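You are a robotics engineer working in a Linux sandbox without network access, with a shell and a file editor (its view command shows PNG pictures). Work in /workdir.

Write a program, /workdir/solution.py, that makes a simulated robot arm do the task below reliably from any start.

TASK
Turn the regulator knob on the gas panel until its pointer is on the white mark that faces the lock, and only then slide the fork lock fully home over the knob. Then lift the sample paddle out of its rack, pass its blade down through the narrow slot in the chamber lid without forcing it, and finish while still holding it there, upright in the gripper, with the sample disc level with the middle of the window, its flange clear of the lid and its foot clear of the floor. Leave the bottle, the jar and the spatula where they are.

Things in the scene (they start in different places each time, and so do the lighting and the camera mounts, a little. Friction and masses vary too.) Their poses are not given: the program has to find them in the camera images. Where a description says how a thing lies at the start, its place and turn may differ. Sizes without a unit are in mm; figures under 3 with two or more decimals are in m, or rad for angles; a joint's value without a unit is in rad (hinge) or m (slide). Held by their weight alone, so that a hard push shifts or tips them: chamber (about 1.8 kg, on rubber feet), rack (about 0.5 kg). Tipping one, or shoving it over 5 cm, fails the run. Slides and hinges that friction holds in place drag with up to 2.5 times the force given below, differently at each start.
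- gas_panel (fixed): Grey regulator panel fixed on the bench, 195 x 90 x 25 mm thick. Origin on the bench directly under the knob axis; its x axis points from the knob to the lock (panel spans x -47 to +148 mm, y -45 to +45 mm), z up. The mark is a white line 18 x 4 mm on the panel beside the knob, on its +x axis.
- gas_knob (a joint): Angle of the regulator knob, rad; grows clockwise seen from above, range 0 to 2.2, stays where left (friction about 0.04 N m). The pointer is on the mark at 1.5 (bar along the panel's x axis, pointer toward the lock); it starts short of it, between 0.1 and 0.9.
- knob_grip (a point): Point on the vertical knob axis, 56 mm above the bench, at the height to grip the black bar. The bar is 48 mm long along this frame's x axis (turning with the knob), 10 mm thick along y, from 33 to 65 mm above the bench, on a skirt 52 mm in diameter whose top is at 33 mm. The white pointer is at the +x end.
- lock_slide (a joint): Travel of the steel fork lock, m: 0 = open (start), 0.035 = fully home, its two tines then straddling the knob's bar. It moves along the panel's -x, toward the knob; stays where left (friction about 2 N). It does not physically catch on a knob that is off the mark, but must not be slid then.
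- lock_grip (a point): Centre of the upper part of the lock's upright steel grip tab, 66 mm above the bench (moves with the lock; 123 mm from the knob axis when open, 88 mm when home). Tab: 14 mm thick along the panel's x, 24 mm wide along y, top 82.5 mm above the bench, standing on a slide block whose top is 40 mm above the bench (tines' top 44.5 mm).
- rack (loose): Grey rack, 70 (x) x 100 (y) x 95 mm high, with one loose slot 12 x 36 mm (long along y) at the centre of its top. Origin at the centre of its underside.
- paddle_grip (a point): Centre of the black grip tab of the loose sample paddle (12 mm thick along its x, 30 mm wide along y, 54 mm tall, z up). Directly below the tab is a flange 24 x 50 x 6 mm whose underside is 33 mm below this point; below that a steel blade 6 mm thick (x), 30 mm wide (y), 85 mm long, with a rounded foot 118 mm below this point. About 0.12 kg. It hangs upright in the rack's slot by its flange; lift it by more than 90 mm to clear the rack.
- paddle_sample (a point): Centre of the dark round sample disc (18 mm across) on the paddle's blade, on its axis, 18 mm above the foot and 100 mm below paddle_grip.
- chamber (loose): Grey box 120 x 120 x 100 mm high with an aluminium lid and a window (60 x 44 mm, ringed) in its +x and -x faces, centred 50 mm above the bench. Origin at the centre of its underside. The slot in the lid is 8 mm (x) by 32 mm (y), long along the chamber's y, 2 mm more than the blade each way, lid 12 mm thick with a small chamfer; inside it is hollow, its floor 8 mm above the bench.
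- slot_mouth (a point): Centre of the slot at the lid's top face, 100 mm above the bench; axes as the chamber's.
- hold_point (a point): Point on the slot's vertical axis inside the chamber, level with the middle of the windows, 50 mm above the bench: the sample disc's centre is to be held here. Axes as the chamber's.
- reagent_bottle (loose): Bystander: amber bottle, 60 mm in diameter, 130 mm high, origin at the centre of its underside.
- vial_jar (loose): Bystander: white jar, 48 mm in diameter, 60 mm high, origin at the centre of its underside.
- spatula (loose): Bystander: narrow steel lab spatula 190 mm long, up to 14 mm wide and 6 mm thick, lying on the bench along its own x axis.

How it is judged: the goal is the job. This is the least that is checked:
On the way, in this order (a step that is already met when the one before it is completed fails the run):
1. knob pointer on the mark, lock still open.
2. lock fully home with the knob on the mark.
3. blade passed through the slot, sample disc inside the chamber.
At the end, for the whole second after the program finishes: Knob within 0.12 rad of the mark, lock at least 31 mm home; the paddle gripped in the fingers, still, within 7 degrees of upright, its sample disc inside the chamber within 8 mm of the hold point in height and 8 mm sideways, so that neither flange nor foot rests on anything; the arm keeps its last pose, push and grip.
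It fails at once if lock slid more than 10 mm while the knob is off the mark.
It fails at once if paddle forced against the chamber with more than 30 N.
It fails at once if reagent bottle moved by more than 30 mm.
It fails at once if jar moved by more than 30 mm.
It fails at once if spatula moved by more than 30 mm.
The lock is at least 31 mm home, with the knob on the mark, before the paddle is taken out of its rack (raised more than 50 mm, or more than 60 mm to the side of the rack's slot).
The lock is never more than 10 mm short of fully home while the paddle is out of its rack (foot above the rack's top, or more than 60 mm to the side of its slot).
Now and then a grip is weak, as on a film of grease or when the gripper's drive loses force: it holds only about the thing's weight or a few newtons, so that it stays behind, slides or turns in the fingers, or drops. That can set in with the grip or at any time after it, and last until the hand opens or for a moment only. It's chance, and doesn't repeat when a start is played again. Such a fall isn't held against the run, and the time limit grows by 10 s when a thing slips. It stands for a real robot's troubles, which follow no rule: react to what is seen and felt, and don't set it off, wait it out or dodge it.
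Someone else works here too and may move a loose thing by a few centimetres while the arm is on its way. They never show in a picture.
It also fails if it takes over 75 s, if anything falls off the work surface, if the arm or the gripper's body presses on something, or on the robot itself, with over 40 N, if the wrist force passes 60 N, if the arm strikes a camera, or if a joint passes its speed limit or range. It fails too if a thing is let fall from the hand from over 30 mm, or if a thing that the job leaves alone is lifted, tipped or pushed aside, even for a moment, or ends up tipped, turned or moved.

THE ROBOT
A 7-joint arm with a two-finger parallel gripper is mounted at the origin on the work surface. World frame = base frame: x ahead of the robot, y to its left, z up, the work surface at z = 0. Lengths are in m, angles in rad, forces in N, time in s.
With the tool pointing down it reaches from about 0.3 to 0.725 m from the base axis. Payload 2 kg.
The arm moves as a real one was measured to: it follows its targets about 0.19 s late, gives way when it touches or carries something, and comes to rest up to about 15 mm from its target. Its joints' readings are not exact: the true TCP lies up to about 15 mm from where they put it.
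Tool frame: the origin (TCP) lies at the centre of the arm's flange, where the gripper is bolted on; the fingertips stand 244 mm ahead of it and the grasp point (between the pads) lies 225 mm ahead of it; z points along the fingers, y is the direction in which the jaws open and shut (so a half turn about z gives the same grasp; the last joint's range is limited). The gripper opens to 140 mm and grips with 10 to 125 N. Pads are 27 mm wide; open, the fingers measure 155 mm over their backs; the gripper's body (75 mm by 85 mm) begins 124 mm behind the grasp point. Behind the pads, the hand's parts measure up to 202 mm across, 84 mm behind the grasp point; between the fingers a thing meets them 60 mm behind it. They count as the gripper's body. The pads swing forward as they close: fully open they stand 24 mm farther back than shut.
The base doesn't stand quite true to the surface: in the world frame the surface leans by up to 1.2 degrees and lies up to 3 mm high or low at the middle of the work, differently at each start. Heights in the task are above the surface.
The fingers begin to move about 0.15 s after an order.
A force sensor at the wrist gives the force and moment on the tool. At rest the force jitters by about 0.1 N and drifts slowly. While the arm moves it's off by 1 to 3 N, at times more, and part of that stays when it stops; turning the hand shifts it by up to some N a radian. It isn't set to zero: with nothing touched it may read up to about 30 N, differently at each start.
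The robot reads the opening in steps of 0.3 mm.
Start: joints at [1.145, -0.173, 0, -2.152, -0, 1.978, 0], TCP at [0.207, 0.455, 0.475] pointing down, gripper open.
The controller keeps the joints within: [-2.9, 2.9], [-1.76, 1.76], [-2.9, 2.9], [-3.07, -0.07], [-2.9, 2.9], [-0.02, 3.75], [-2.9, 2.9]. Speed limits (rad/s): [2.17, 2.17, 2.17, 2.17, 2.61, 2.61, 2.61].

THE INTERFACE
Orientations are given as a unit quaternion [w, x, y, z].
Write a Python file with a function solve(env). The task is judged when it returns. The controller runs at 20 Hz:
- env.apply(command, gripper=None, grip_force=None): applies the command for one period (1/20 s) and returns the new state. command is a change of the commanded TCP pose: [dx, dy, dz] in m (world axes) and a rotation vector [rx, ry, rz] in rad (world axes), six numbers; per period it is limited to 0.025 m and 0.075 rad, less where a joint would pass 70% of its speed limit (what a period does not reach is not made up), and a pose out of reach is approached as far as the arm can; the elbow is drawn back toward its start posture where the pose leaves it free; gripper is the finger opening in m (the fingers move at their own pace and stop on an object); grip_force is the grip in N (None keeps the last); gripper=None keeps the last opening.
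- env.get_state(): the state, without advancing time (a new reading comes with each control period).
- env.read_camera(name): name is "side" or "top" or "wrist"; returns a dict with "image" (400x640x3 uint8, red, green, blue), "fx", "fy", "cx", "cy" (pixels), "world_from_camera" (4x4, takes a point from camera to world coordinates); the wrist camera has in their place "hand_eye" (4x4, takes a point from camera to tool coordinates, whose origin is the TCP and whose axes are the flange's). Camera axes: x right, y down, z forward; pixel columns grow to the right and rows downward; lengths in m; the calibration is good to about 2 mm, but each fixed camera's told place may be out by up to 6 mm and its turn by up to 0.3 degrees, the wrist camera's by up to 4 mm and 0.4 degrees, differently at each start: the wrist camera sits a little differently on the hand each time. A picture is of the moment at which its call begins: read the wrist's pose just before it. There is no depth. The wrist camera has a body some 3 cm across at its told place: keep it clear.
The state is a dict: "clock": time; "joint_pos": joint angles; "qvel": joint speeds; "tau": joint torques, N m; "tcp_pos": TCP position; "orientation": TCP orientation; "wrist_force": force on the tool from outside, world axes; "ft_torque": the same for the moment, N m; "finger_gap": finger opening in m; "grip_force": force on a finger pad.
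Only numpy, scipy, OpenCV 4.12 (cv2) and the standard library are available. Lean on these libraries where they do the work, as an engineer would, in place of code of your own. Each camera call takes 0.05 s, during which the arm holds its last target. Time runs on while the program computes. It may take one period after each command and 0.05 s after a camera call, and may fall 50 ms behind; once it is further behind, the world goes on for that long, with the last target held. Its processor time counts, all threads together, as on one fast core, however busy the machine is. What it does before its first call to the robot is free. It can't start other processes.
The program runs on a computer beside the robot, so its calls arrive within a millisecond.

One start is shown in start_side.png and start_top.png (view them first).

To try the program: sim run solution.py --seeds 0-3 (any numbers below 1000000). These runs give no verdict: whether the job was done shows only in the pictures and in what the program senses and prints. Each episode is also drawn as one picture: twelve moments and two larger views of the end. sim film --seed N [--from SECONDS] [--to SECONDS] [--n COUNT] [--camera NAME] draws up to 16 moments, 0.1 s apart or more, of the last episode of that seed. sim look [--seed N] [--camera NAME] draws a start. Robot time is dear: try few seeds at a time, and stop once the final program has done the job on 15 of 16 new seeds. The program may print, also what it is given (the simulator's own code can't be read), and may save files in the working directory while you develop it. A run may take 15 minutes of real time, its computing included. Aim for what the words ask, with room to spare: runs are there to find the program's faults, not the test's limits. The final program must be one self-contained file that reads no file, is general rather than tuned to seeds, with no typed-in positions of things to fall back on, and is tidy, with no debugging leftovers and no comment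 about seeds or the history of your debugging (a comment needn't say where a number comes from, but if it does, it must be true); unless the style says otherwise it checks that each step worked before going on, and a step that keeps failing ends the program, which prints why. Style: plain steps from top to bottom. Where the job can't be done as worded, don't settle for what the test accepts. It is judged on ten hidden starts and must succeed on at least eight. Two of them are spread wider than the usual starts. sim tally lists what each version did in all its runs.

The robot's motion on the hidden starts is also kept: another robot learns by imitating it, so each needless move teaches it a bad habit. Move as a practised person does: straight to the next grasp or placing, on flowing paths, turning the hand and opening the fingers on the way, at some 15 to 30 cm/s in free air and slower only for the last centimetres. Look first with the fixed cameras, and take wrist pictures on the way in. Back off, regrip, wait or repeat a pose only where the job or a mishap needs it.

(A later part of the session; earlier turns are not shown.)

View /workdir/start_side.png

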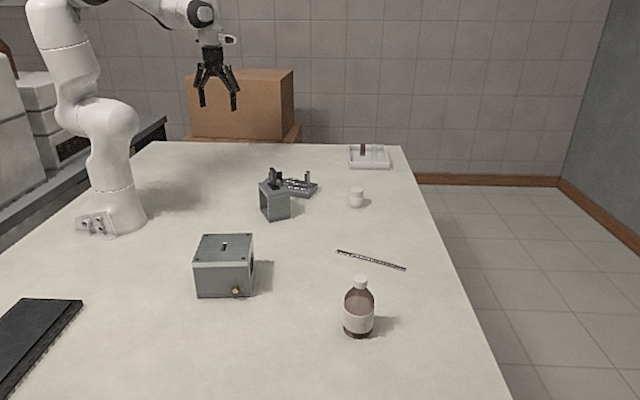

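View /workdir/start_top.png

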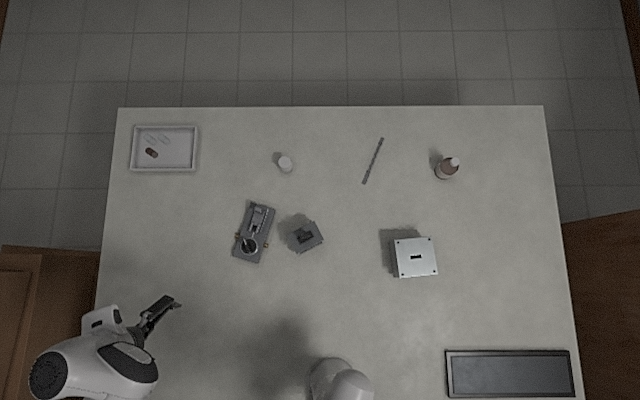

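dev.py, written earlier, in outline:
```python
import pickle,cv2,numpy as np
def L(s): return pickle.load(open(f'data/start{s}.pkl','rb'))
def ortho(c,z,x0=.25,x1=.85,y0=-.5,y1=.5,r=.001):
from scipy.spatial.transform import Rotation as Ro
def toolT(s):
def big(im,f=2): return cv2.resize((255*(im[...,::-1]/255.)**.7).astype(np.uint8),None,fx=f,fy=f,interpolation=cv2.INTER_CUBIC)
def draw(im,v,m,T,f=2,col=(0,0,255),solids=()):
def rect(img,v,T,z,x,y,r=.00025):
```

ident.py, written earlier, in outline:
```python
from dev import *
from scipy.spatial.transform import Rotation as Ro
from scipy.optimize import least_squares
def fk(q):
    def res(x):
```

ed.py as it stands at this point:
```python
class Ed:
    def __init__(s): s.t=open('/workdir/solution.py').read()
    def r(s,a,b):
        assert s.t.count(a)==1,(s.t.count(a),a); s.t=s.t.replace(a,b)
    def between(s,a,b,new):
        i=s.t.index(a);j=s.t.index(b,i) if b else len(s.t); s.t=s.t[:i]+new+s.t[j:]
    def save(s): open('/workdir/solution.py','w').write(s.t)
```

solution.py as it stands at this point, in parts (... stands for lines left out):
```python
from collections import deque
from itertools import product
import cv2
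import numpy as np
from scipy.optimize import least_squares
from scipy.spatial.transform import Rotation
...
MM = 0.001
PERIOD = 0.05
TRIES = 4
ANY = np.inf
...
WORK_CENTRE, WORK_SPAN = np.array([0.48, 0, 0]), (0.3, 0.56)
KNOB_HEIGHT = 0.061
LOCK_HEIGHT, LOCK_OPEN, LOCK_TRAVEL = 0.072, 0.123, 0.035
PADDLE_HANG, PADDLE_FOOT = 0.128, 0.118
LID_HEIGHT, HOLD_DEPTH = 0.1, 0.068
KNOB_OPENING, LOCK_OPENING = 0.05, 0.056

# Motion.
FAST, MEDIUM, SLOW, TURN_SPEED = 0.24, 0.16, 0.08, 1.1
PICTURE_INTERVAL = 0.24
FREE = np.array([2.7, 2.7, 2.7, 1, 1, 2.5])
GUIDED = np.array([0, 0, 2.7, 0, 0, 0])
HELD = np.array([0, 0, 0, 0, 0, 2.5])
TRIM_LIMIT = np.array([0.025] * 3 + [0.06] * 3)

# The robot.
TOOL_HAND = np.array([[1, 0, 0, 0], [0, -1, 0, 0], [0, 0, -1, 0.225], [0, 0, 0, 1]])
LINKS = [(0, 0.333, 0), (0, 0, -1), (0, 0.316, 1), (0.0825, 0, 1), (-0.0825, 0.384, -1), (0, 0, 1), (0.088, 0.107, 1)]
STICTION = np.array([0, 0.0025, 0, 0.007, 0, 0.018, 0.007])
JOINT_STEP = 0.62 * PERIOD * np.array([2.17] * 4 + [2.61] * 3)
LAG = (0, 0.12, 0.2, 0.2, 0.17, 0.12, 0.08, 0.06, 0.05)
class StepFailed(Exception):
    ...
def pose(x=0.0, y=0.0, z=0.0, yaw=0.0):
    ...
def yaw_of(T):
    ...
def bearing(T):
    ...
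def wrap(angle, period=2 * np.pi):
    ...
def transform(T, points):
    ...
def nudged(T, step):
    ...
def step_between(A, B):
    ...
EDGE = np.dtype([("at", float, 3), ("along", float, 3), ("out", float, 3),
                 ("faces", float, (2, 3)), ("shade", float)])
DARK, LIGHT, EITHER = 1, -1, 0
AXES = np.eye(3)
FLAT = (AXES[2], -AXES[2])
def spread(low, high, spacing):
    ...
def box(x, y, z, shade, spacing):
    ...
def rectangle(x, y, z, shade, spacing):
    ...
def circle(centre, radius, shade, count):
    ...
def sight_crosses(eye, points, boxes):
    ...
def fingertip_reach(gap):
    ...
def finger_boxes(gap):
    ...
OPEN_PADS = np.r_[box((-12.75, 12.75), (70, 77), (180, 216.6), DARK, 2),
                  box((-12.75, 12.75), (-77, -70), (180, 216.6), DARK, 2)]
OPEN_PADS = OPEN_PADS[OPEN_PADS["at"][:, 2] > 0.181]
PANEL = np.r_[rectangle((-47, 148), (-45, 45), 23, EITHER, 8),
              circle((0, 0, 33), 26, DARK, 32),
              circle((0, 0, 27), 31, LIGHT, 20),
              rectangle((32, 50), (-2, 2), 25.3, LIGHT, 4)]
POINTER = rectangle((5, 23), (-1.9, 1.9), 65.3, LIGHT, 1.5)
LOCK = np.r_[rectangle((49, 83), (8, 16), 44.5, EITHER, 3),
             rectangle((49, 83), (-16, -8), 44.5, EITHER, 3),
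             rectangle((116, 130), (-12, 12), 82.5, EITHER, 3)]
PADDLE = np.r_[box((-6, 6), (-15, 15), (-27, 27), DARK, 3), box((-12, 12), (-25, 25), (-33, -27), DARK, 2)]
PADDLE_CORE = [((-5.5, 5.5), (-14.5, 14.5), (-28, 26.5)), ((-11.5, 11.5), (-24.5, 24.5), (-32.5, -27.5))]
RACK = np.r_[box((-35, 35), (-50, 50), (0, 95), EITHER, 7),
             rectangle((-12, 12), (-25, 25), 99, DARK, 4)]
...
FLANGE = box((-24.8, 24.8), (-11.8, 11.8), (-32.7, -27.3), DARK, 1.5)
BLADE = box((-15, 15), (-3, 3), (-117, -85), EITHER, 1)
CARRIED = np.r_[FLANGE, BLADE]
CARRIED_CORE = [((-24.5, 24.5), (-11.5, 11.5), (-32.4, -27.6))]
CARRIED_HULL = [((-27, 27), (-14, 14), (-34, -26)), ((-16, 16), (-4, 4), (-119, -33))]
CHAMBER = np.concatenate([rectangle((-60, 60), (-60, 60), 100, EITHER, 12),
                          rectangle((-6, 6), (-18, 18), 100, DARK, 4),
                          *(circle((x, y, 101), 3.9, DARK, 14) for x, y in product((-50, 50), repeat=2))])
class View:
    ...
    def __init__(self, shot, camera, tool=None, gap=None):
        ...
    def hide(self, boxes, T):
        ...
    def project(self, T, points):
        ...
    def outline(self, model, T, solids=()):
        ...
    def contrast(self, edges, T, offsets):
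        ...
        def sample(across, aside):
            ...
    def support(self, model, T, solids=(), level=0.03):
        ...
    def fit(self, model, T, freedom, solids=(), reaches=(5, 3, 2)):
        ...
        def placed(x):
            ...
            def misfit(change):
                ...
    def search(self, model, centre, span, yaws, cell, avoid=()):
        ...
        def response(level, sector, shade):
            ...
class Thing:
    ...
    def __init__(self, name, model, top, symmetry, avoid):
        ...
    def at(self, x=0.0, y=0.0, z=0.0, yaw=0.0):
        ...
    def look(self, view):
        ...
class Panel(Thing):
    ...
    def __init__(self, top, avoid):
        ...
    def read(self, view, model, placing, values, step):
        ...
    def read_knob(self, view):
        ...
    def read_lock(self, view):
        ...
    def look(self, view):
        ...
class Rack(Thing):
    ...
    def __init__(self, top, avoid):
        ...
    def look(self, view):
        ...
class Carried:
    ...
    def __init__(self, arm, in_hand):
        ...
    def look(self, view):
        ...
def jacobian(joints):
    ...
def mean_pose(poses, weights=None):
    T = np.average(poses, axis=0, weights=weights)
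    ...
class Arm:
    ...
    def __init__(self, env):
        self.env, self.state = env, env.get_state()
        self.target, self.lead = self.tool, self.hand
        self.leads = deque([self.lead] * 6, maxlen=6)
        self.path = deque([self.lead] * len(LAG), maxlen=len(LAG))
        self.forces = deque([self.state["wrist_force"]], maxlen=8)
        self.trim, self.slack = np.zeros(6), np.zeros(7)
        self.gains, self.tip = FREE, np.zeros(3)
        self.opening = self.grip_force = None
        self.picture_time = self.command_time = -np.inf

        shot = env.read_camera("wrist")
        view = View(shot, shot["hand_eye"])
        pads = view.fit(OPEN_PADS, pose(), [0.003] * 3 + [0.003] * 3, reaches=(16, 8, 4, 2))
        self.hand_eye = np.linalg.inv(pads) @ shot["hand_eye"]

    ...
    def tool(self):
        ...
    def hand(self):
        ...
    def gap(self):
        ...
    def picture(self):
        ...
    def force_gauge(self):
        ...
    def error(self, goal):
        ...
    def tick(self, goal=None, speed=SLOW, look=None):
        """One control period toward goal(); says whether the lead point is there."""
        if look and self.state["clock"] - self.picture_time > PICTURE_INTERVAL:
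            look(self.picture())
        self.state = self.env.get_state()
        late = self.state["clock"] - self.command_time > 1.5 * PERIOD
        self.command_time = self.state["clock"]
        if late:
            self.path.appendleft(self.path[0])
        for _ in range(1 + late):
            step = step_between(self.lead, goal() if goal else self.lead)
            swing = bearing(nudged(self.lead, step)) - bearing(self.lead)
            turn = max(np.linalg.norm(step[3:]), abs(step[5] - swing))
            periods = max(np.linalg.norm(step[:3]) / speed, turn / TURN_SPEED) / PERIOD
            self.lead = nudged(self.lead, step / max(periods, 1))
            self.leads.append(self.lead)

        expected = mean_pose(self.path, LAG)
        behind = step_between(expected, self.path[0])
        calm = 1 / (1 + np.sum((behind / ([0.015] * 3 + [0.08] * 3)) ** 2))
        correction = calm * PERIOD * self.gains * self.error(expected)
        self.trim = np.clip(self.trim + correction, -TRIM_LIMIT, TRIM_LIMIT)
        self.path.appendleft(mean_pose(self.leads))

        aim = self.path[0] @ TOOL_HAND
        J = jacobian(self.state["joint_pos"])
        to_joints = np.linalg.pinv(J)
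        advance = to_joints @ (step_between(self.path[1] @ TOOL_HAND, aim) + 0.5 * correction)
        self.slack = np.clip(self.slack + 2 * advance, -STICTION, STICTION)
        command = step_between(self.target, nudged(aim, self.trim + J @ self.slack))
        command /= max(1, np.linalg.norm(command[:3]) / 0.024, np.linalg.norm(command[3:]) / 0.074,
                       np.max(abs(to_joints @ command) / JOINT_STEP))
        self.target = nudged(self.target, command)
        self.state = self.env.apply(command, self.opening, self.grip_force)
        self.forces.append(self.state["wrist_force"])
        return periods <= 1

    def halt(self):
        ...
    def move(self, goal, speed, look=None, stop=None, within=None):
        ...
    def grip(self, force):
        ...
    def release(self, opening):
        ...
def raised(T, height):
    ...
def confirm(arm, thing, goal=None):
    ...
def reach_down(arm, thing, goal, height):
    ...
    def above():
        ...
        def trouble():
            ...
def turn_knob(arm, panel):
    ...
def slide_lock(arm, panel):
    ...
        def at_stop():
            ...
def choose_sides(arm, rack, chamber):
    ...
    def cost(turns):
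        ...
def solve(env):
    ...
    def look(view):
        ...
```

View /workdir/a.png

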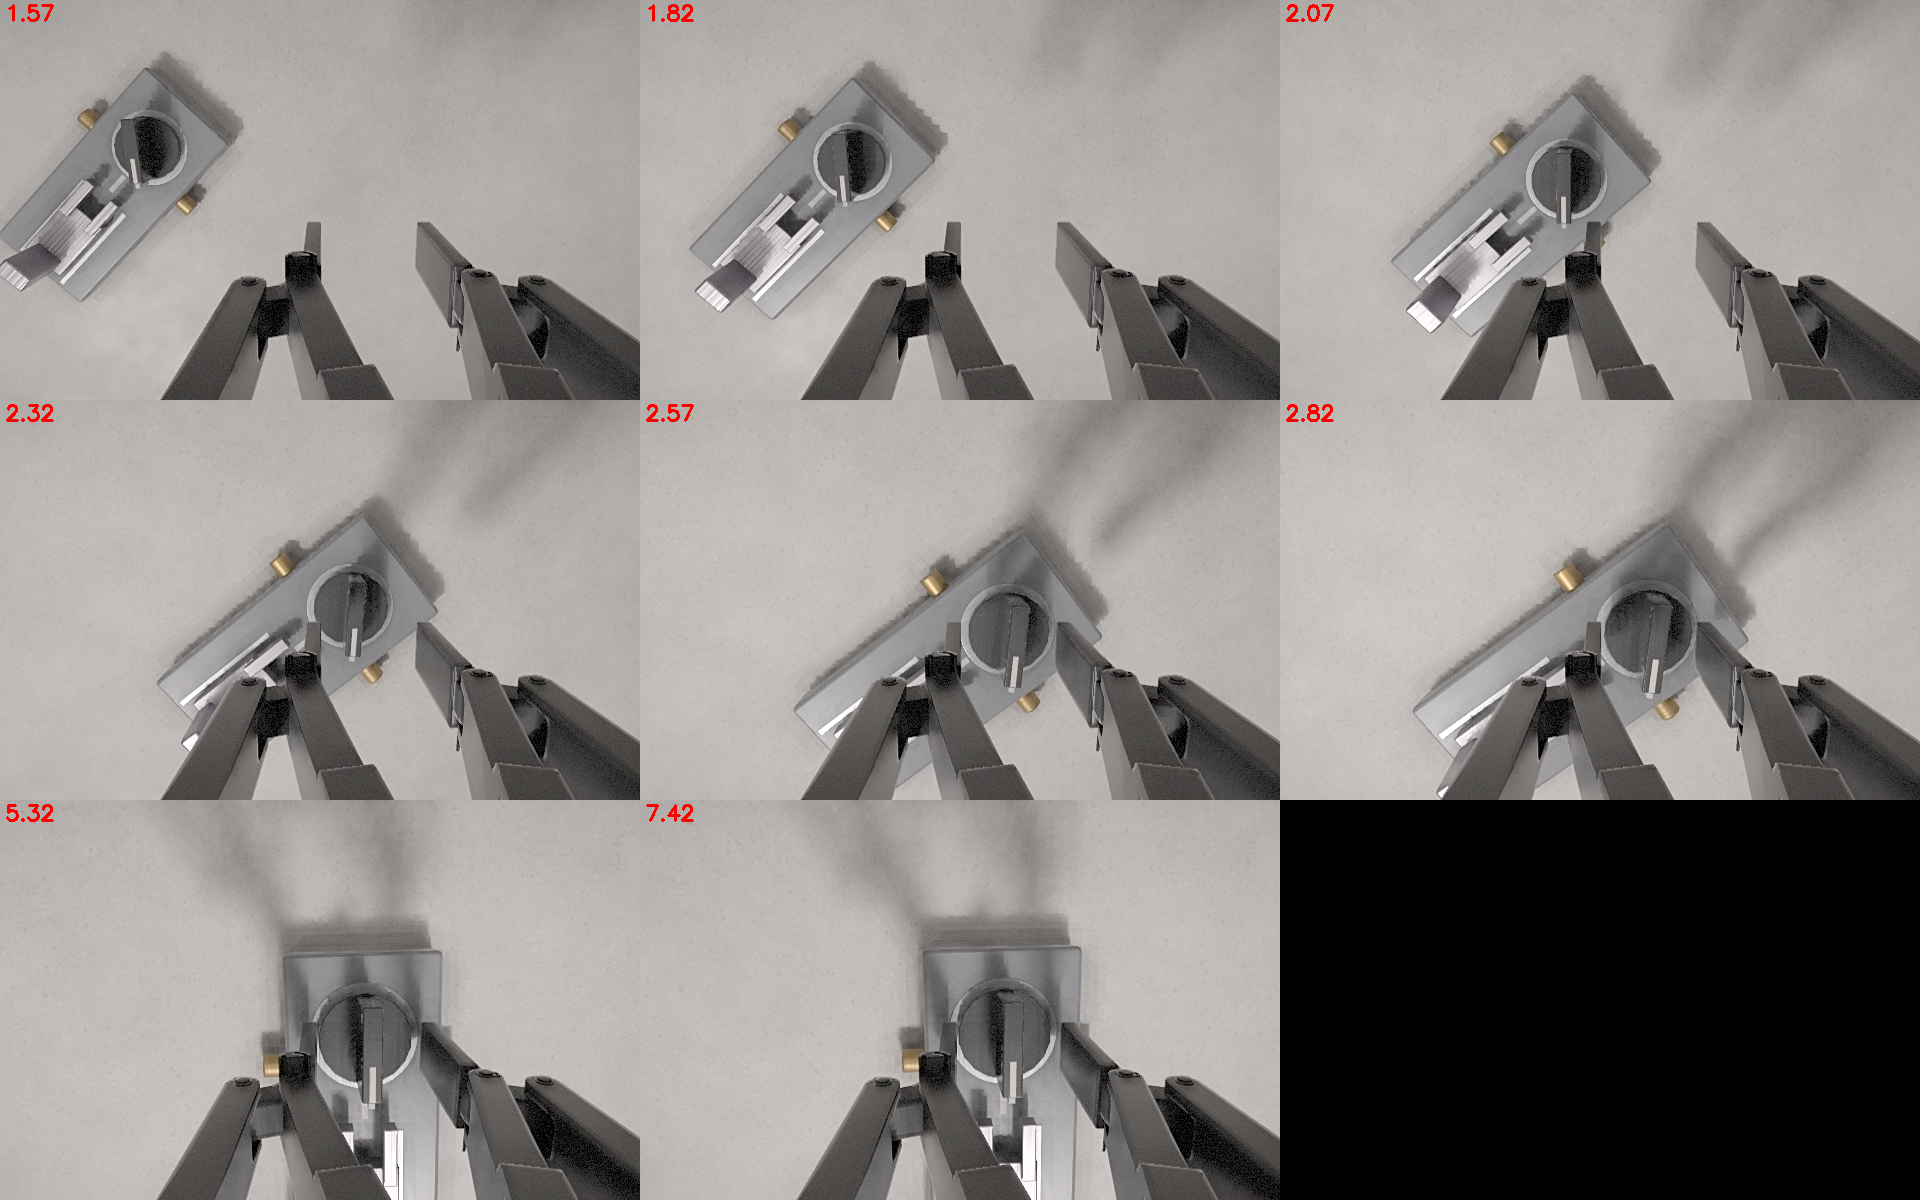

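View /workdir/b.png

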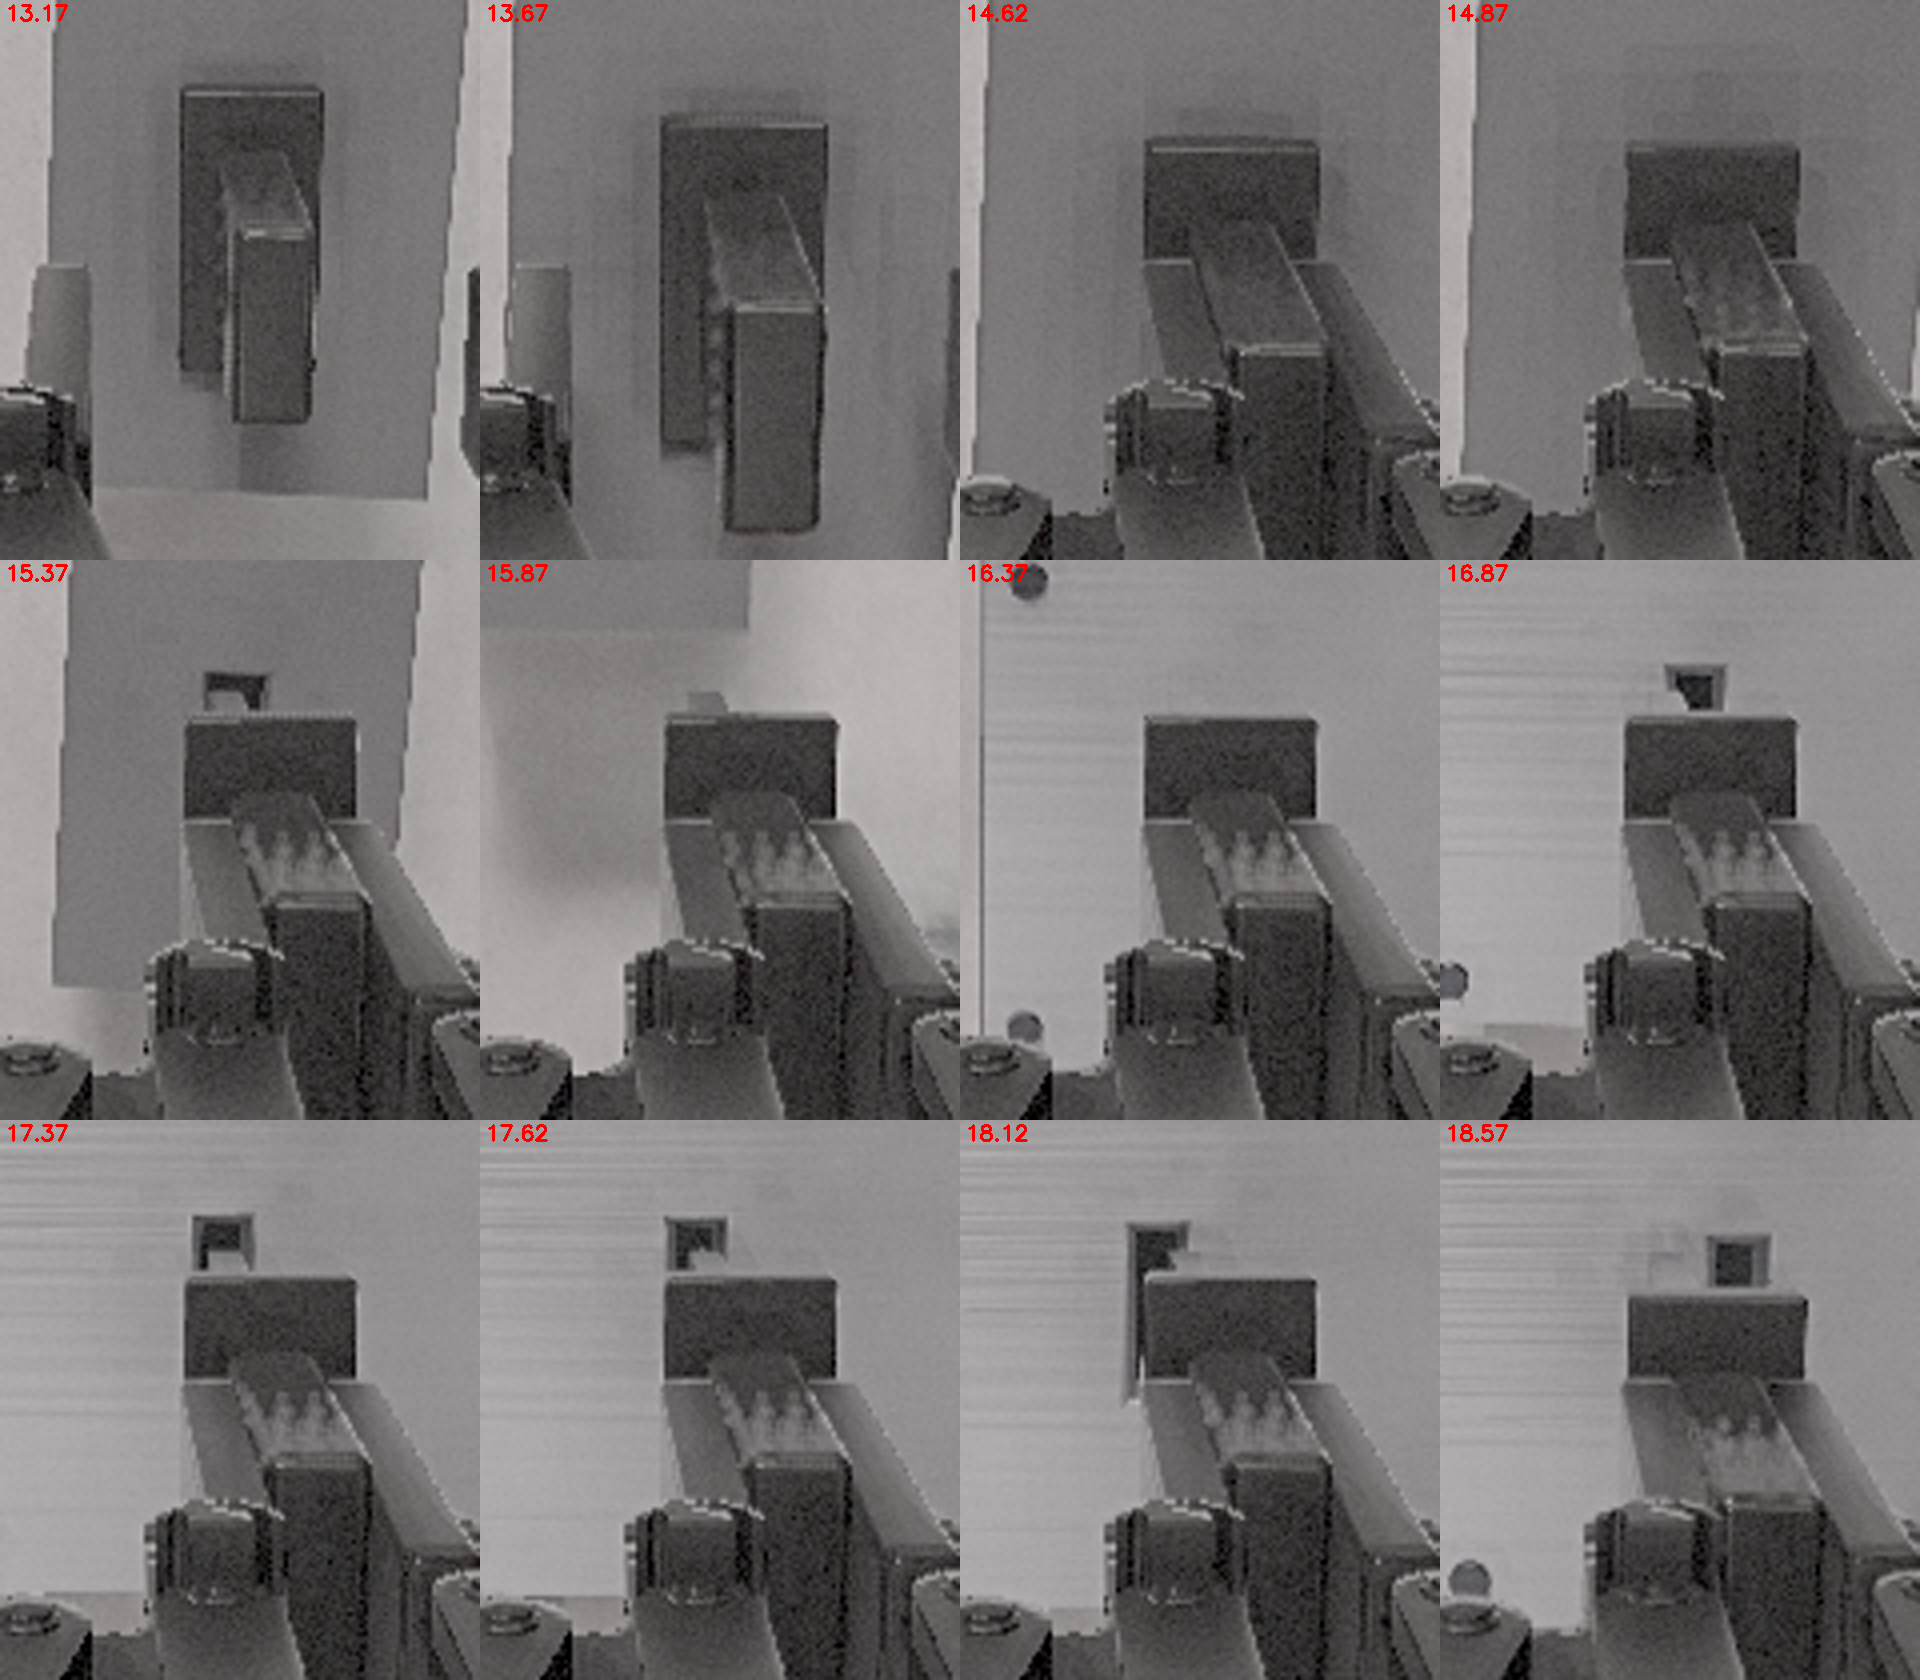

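```bash
cd /workdir; cat > id3.py <<'E'
from dev import *
from solution import *
def load(sd):
    r=pickle.load(open(f'data/run{sd}.pkl','rb'));L=r['log'];T=toolT(r['pics'][0][1])
    from ident import fk
    T=fk(np.array([1.145,-.173,0,-2.152,0,1.978,0]))[0]
    t=np.array([s['clock'] for s in L]);Q=np.array([s['joint_pos'] for s in L]);V=np.array([s['qvel'] for s in L]);D=[]
    for s,v in zip(L,V):
        T=nudged(T,s['cmd']);J=jacobian(s['joint_pos']);P=np.linalg.pinv(J);D.append(P@step_between(toolT(s),T)+(np.eye(7)-P@J)@v*.17)
    free=np.array([s['finger_gap']>.03 or s['tcp_pos'][2]>.452 for s in L])
    return t,Q,V,np.array(D),free
if __name__=='__main__':
    im=np.full((1000,2000,3),255,np.uint8);C=[(255,0,0),(0,160,0),(0,0,255),(0,0,0),(200,0,200),(0,150,200)]
    for sd in range(6):
        t,Q,V,D,free=load(sd);V=np.gradient(Q,t,axis=0)
        for j in range(7):
            o=np.array([250+500*(j%4),250+500*(j//4)])
            for k in range(-4,5): cv2.line(im,o+[-240,k*50],o+[240,k*50],(200,200,200) if k else (0,0,0))
            for v,d in zip(V[free,j],D[free,j]):
                if abs(v)<.12 and abs(d)<.048: cv2.circle(im,o+[int(v*2000),int(-d*5000)],2,C[sd],-1)
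    cv2.imwrite('a.png',im)
    t,Q,V,D,free=load(2);V=np.gradient(Q,t,axis=0)
    for i in np.where((t>16.2)&(t<18.2))[0]:print('%.2f'%t[i],(D[i]*1e3).round(),(V[i]*1e3).round())
E
python3 id3.py
```

View /workdir/a.png

```text
16.22 [-51.  63. -16.  82.  22. -39. -65.] [-282.  216. -102.  241.   -0.  -35. -278.]
16.27 [-46.  61. -12.  78.  25. -35. -59.] [-264.  214.  -85.  238.    0.  -35. -253.]
16.32 [-41.  57.  -6.  72.  26. -28. -51.] [-250.  214.  -66.  235.    0.  -23. -231.]
16.37 [-36.  50.   2.  62.  27. -20. -42.] [-236.  207.  -41.  220.    4.   -7. -202.]
16.47 [-22.  37.  10.  35.  27.   3. -26.] [-159.  166.   -4.  159.   17.   -0. -122.]
16.52 [-14.  32.   8.  25.  27.  13. -22.] [-103.  139.   -0.  117.   21.    0.  -81.]
16.57 [ -8.  29.   6.  17.  27.  17. -20.] [-56. 116.   2.  71.  20.   1. -47.]
16.62 [ -7.  27.   6.  12.  27.  20. -18.] [-34. 100.  18.  35.  15.  11. -22.]
16.72 [-13.  23.  10.  10.  27.  25. -19.] [-26.  83.  51.   2.   6.  33.  -1.]
16.77 [-13.  22.   8.  10.  28.  27. -20.] [-27.  78.  56.   0.   6.  46.   0.]
16.82 [-16.  22.   9.  10.  28.  27. -21.] [-38.  76.  60.  -0.   7.  64.   0.]
16.87 [-19.  21.  10.  11.  28.  27. -22.] [-54.  73.  66.  -0.   7.  72.   0.]
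16.97 [-22.  19.  11.   8.  28.  28. -24.] [-69.  63.  61.  -0.   7.  63.  -1.]
17.02 [-21.  19.   9.   8.  28.  28. -25.] [-70.  58.  53.  -0.   7.  61.  -6.]
17.07 [-21.  18.  10.   8.  28.  28. -26.] [-76.  57.  52.   0.   9.  66. -16.]
17.12 [-22.  17.  11.   8.  28.  27. -26.] [-83.  56.  56.   0.   9.  67. -22.]
17.22 [-20.  13.  12.   7.  26.  23. -24.] [-81.  48.  54.   0.   7.  51. -23.]
17.27 [-18.  11.  11.   7.  26.  22. -23.] [-73.  41.  50.   0.   5.  42. -21.]
17.32 [-18.   9.  11.   8.  26.  20. -22.] [-70.  33.  53.  -0.   3.  36. -17.]
17.37 [-18.   7.  13.   8.  25.  18. -21.] [-70.  23.  59.  -0.   1.  29. -11.]
17.47 [-17.   4.  12.   8.  24.  16. -20.] [-59.   4.  57.   0.  -0.  13.  -2.]
17.52 [-15.   4.  10.   7.  25.  17. -20.] [-51.   0.  52.   0.   0.  10.  -0.]
17.57 [-15.   3.  10.   6.  24.  18. -21.] [-49.   0.  53.   0.   0.  12.   0.]
17.62 [-16.   3.  11.   4.  24.  20. -20.] [-52.   0.  57.   0.  -0.  13.   0.]
17.72 [-16.   5.  11.  -2.  23.  24. -20.] [-51.   0.  54.   0.  -0.  11.  -0.]
17.77 [-15.   5.   9.  -5.  23.  28. -21.] [-47.   2.  49.  -0.  -0.  12.  -0.]
17.82 [-16.   5.  10.  -9.  23.  32. -21.] [-49.   7.  50.  -0.   0.  19.  -0.]
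17.87 [-16.   4.  11. -14.  23.  35. -21.] [-53.  16.  53.  -0.   0.  30.  -0.]
17.97 [-16.   2.  11. -21.  22.  40. -21.] [-52.  31.  49.  -4.  -0.  42.  -3.]
18.02 [-14.  -0.   9. -26.  22.  43. -21.] [-48.  33.  44. -16.  -0.  56.  -5.]
18.07 [-14.  -2.   9. -31.  22.  45. -21.] [-48.  30.  44. -38.   0.  80.  -6.]
18.12 [-14.  -4.  10. -34.  21.  46. -21.] [-50.  20.  46. -48.   0.  80.  -7.]
```

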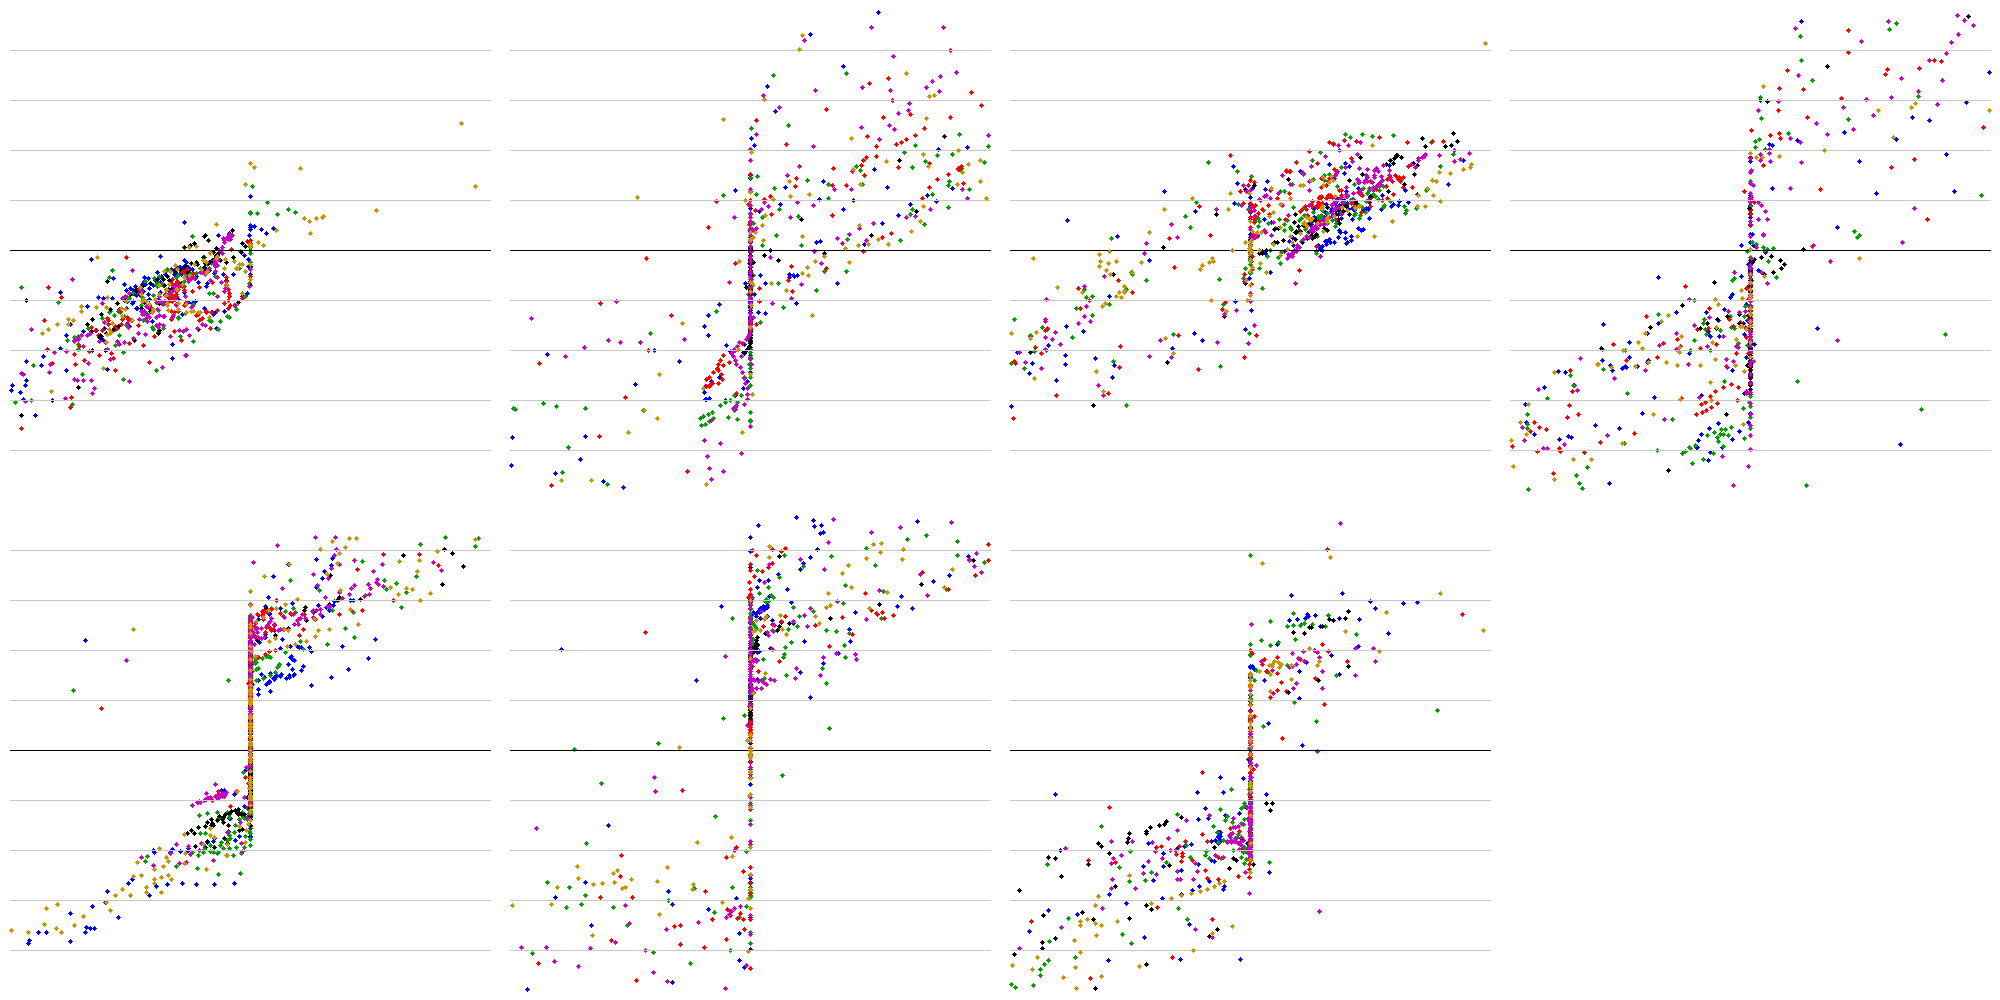

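```bash
cd /workdir; cat > id4.py <<'E'
from id3 import *
from ident import DH
def kin(q):
    T=np.eye(4);Z=[];O=[]
    for (a,d,al),t in zip(DH,q):
        ca,sa=1-abs(al),al;c,s=np.cos(t),np.sin(t)
        T=T@np.array([[c,-s,0,a],[s*ca,c*ca,-sa,-sa*d],[s*sa,c*sa,ca,ca*d],[0,0,0,1]]);Z.append(T[:3,2]);O.append(T[:3,3])
    Z=np.array(Z);O=np.array(O);M=np.zeros((7,7))
    for m,p,n in [(3.2,O[2],3),(3.6,(3*O[3]+O[4])/4,4),(2.9,O[4],5),(2.2,O[6]+.04*Z[6],7)]:
        A=np.cross(Z,p-O);A[n:]=0;M+=m*A@A.T
    return T,np.vstack([np.cross(Z,T[:3,3]-O).T,Z.T]),M
Kq=np.array([40,30,50,25,35,25,10.])
if __name__=='__main__':
    R=[]
    for sd in range(6):
        t,Q,V,D,free=load(sd);V=np.gradient(Q,t,axis=0);A=np.gradient(V,t,axis=0)
        for i in np.where(free)[0]:
            _,J,M=kin(Q[i]);R.append([D[i],J[:3].T@J[:3]@D[i],J[3:].T@J[3:]@D[i],V[i],J[:3].T@J[:3]@V[i],J[3:].T@J[3:]@V[i],M@A[i],A[i]])
    R=np.array(R).transpose(1,0,2);m=abs(R[3])>.008
    def res(x): return (Kq*R[0]+x[0]*R[1]+x[1]*R[2]-x[2]*R[4]-x[3]*R[5]-x[4]*R[6]-x[5]*R[7]-x[6:13]*R[3]-x[13:20]*np.sign(R[3]))*m
    from scipy.optimize import least_squares
    for kx in [(0,0),(200,5),(400,15),(750,15),(400,5)]:
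        r=least_squares(lambda x:res(np.r_[kx,x]).ravel(),np.ones(18),loss='soft_l1',f_scale=.2);x=np.r_[kx,r.x];tq=Kq*R[0]+kx[0]*R[1]+kx[1]*R[2]
        print(x.round(2),[(np.median(abs(res(x)[m[:,j],j]))/np.median(abs(tq[m[:,j],j]))).round(3).item() for j in range(7)])
E
python3 id4.py
```

```text
[ 0.    0.   -4.49  0.02  0.22  0.24  9.52  7.87 11.51  6.45  7.68  3.81  1.85 -0.03  0.29 -0.01  0.42  0.56  0.66  0.16] [0.183, 0.296, 0.252, 0.203, 0.175, 0.111, 0.18]
[200.     5.    30.99   1.1    1.02   0.23   9.5    8.54  11.47   6.04   7.38   3.67   1.85   0.     0.59   0.     0.76   0.65   0.68   0.22] [0.258, 0.164, 0.316, 0.139, 0.152, 0.109, 0.114]
[400.    15.    65.88   3.25   1.79   0.27   9.36   9.64  11.26   5.71   6.49   3.27   1.82   0.04   0.93   0.03   1.01   0.82   0.81   0.34] [0.286, 0.141, 0.318, 0.165, 0.177, 0.194, 0.105]
[750.    15.   131.12   3.21   3.14   0.24   8.29  10.91   9.85   5.27   6.37   3.17   1.88   0.12   1.43   0.13   1.58   0.83   0.72   0.34] [0.288, 0.12, 0.323, 0.167, 0.19, 0.407, 0.105]
[400.     5.    67.9    1.08   1.8    0.2    9.1    9.13  11.     5.83   7.42   3.73   1.88   0.04   0.95   0.04   1.07   0.65   0.62   0.22] [0.274, 0.125, 0.326, 0.142, 0.16, 0.175, 0.098]
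```

```bash
cd /workdir; cat > id5.py <<'E'
from id4 import *
def mats(x,Jv,Jw,M):
    return np.diag(Kq)+x[0]*Jv+x[1]*Jw, np.diag(x[6:13])+x[2]*Jv+x[3]*Jw, x[4]*M+x[5]*np.eye(7)
def adv(K,D,M,f,q,v,u,qt,tf,n=5):
    h=.05/n;A=M/h+D+h*K
    for _ in range(n):
        u=u+(qt-u)*h/(h+tf);b=(M@v[...,None]/h+K@(u-q)[...,None])[...,0];v=v.copy()
        for it in range(4):
            for j in range(7):
                r=b[...,j]-(A[...,j,:]*v).sum(-1)+A[...,j,j]*v[...,j];v[...,j]=(r-np.clip(r,-f[j],f[j]))/A[...,j,j]
        q=q+h*v
    return q,v,u
if __name__=='__main__':
    from scipy.optimize import least_squares
    S=[];N=20
    for sd in range(6):
        t,Q,V,D,free=load(sd);tt=np.arange(t[0],t[-1],.05);k=np.searchsorted(t,tt+.01)-1;QT=(Q+D)[k];Qi=np.array([np.interp(tt,t,a) for a in Q.T]).T;Vi=np.gradient(Qi,.05,axis=0);KK=[kin(q) for q in Qi]
        for i in range(1,len(tt)-N,8):
            if free[k[i:i+N]].all(): S.append((Qi[i:i+N],Vi[i],QT[i:i+N],[a[1] for a in KK[i:i+N]],[a[2] for a in KK[i:i+N]]))
    Q,V,QT,J,M=(np.array(a) for a in zip(*S));Jv=J[...,:3,:].swapaxes(-1,-2)@J[...,:3,:];Jw=J[...,3:,:].swapaxes(-1,-2)@J[...,3:,:];print(Q.shape)
    x0=np.array([300,6,45,1.2,1.2,.2,9,9,11,6,7,3.6,1.85,.1,.8,.1,.9,.65,.65,.22,.03])
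    def res(z):
        x=x0*np.exp(z);K,D,MM=mats(x,Jv,Jw,M);q,v,u=Q[:,0],V,QT[:,0]-V*x[20]*.6;E=[]
        for i in range(1,N): q,v,u=adv(K[:,i],D[:,i],MM[:,i],x[13:20],q,v,u,QT[:,i],x[20]);E.append(q-Q[:,i])
        return np.r_[np.ravel(E)*1e3,z*3]
    r=least_squares(res,np.zeros(21),loss='soft_l1',max_nfev=15);x=x0*np.exp(r.x);print(x.round(3),r.fun[:-21].reshape(-1,7).std(0));np.save('data/arm.npy',x)
E
time python3 id5.py
cat > tune.py <<'E'
from id5 import *
import solution as S,sys
X=np.load('data/arm.npy');W=L(0)['wrist']
class Env:
    def __init__(s,rng):
        s.x=X*np.exp(rng.normal(0,.1,21));s.x[13:20]*=np.exp(rng.normal(0,.15,7));s.q=np.array([1.145,-.173,0,-2.152,0,1.978,0]);s.qt=s.q.copy();s.u=s.q.copy();s.v=np.zeros(7);s.t=0;s.T=kin(s.q)[0];s.rng=rng;s.E=[];s.arm=None;s.tag=0
    def step(s):
        _,J,M=kin(s.q);s.q,s.v,s.u=adv(*mats(s.x,J[:3].T@J[:3],J[3:].T@J[3:],M),s.x[13:20],s.q,s.v,s.u,s.qt,s.x[20]);s.t+=.05
    def get_state(s):
        T=kin(s.q)[0];return dict(clock=s.t,joint_pos=s.q,qvel=s.v+s.rng.normal(0,.003,7),tcp_pos=T[:3,3],orientation=Ro.from_matrix(T[:3,:3]).as_quat(scalar_first=True),wrist_force=np.zeros(3),finger_gap=.05)
    def read_camera(s,n): s.step();return W
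    def apply(s,c,g,f):
        s.T=nudged(s.T,c);_,J,_=kin(s.qt);s.qt=s.qt-(np.eye(7)-np.linalg.pinv(J)@J)[:,2]*s.qt[2]*.03
        for _ in range(2): T,J,_=kin(s.qt);s.qt=s.qt+np.linalg.pinv(J)@step_between(T,s.T)
        s.step();st=s.get_state();a=s.arm;a.state=st;s.E.append(np.r_[s.tag,a.hand[2,3],a.error(mean_pose(a.path,S.LAG))*1e3]);return st
def trial(a):
    k,par=a
    for n,v in par.items(): setattr(S,n,v)
    rng=np.random.default_rng(k);e=Env(rng);arm=e.arm=S.Arm(e)
    def pic(): arm.picture_time=e.t;e.step()
    arm.picture=pic;lk=lambda v:0
    A=(rng.uniform(.4,.62),rng.uniform(-.3,.1));B=(rng.uniform(.42,.66),A[1]+(.25 if A[1]<-.1 else -.25));y=rng.uniform(-.6,.6,2)
    arm.move(lambda:pose(*A,.208,y[0]),.24,lk);e.tag=1;arm.move(lambda:pose(*A,.128,y[0]),.08,lk,within=(.003,.002,.04));e.tag=0
    for _ in range(8):arm.tick()
    arm.tip=np.array([0,0,-.118]);e.tag=2;arm.move(lambda:pose(*A,.263,y[0]),.16,lk);e.tag=0
    arm.move(lambda:pose(*B,.258,y[1]),.24,lk);e.tag=3;t=e.t;arm.move(lambda:pose(*B,.223,y[1]),.04,lk,within=(.0015,9,.025));t=e.t-t;e.tag=4;arm.move(lambda:pose(*B,.198,y[1]),.035,lk)
    E=np.array(e.E);f=lambda m:np.hypot(*E[m,2:4].T).max()
    return f((E[:,0]==1)&(E[:,1]<.17)),f(E[:,0]==2),t,f((E[:,0]==4)&(E[:,1]<.222)),abs(E[E[:,0]==4,5:7]).max()
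def go(pars):
    from multiprocessing import Pool
    with Pool(4) as p:
        for par in pars: R=np.array(p.map(trial,[(k,par) for k in range(16)]));print(par,'\n   ',R.mean(0).round(2),R.max(0).round(2),flush=True)
E
python3 - <<'E'
from ed import Ed
e=Ed()
e.r("        correction = calm * PERIOD * self.gains * self.error(expected)\n","""        error = self.servo * self.error(expected)
        correction = calm * PERIOD * GAIN_I * error
        push = calm * (GAIN_P * error + GAIN_D * (error - self.last_error) / (PERIOD * (1 + late)))
        self.last_error = error
""")
e.r("+ 0.5 * correction)\n        self.slack = np.clip(self.slack + 2 * advance","+ FB * correction)\n        advance += NS * PERIOD * (np.eye(7) - to_joints @ J) @ self.state[\"qvel\"]\n        self.slack = np.clip(self.slack + FF * advance")
e.r("self.trim + J @ self.slack","self.trim + push + J @ self.slack")
e.r("self.trim, self.slack = np.zeros(6), np.zeros(7)","self.trim, self.last_error, self.slack = np.zeros(6), np.zeros(6), np.zeros(7)")
e.between("FREE = np","TRIM_LIMIT","""GAIN_P = 0
GAIN_I = np.array([2.7] * 3 + [1, 1, 2.5])
GAIN_D = 0
FB, FF, NS = 0.5, 2, 0
# Which of the hand's six coordinates are servoed: in free air, along a slot, on a fixed thing.
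FREE, GUIDED, HELD = np.ones(6), np.eye(6)[2], np.eye(6)[5]
""")
e.t=e.t.replace(".gains",".servo");e.save()
E
cat > tr.py <<'E'
from tune import *
g=lambda a,b,c:np.array([a]*3+[b,b,c]);st=np.array([0,.0025,0,.007,0,.018,.007]);s2=np.array([0,.004,0,.01,.014,.02,.012])
P=lambda p,i,d,fb=.5,ff=2,ns=0,s=st:dict(GAIN_P=p,GAIN_I=i,GAIN_D=d,FB=fb,FF=ff,NS=ns,STICTION=s)
go([P(0,g(2.7,1,2.5),0),P(g(1,0,0),g(4,1,2.5),g(.08,0,0)),P(g(1,1,.5),g(4,2,2.5),g(.08,.03,0)),P(g(1.6,1,.5),g(6,2,2.5),g(.13,.03,0)),
P(g(1,1,.5),g(4,2,2.5),g(.08,.03,0),ns=1,s=s2),P(g(1,1,.5),g(4,2,2.5),g(.08,.03,0),fb=0,ns=1,s=s2),P(g(1,1,.5),g(4,0,2.5),g(.08,.03,0),fb=0,ns=1,s=s2),P(g(1,1,.5),g(4,2,2.5),g(.08,.03,0),s=st*0)])
E
export OMP_NUM_THREADS=1 OPENBLAS_NUM_THREADS=1; time python3 tr.py | grep '^   '
```

```text
(112, 20, 7)
[313.659  10.506  45.724   2.136   1.011   0.24    7.657   7.097   9.715   6.278   6.354   2.907   1.583   0.001   0.683   0.018   0.93    0.858   0.748
   0.32    0.032] [2.9603 6.0479 3.4067 6.3907 3.0703 2.6806 3.3896]
    [3.92 7.47 2.14 2.62 4.77] [ 6.81 12.19  3.65  6.15  9.73]
    [2.88 6.2  1.7  1.08 7.2 ] [ 5.41  9.3   2.65  1.71 16.5 ]
    [2.65 5.56 1.64 0.82 3.56] [ 4.98  9.34  2.05  1.84 10.37]
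    [2.57 4.86 1.24 0.93 4.41] [ 4.79  7.98  1.55  2.63 12.99]
    [1.89 4.32 1.43 1.22 2.96] [4.04 7.34 2.   2.51 7.23]
    [1.92 4.32 1.43 1.07 3.14] [4.06 7.34 2.   1.7  7.36]
    [1.93 4.09 1.28 0.85 4.19] [4.12 6.5  1.8  1.51 7.19]
    [3.27 6.45 1.25 1.58 6.52] [ 5.97 10.55  2.4   3.19 13.9 ]

real	0m9.889s
user	0m14.715s
sys	0m0.280s

real	0m15.480s
user	0m58.562s
sys	0m0.165s
```

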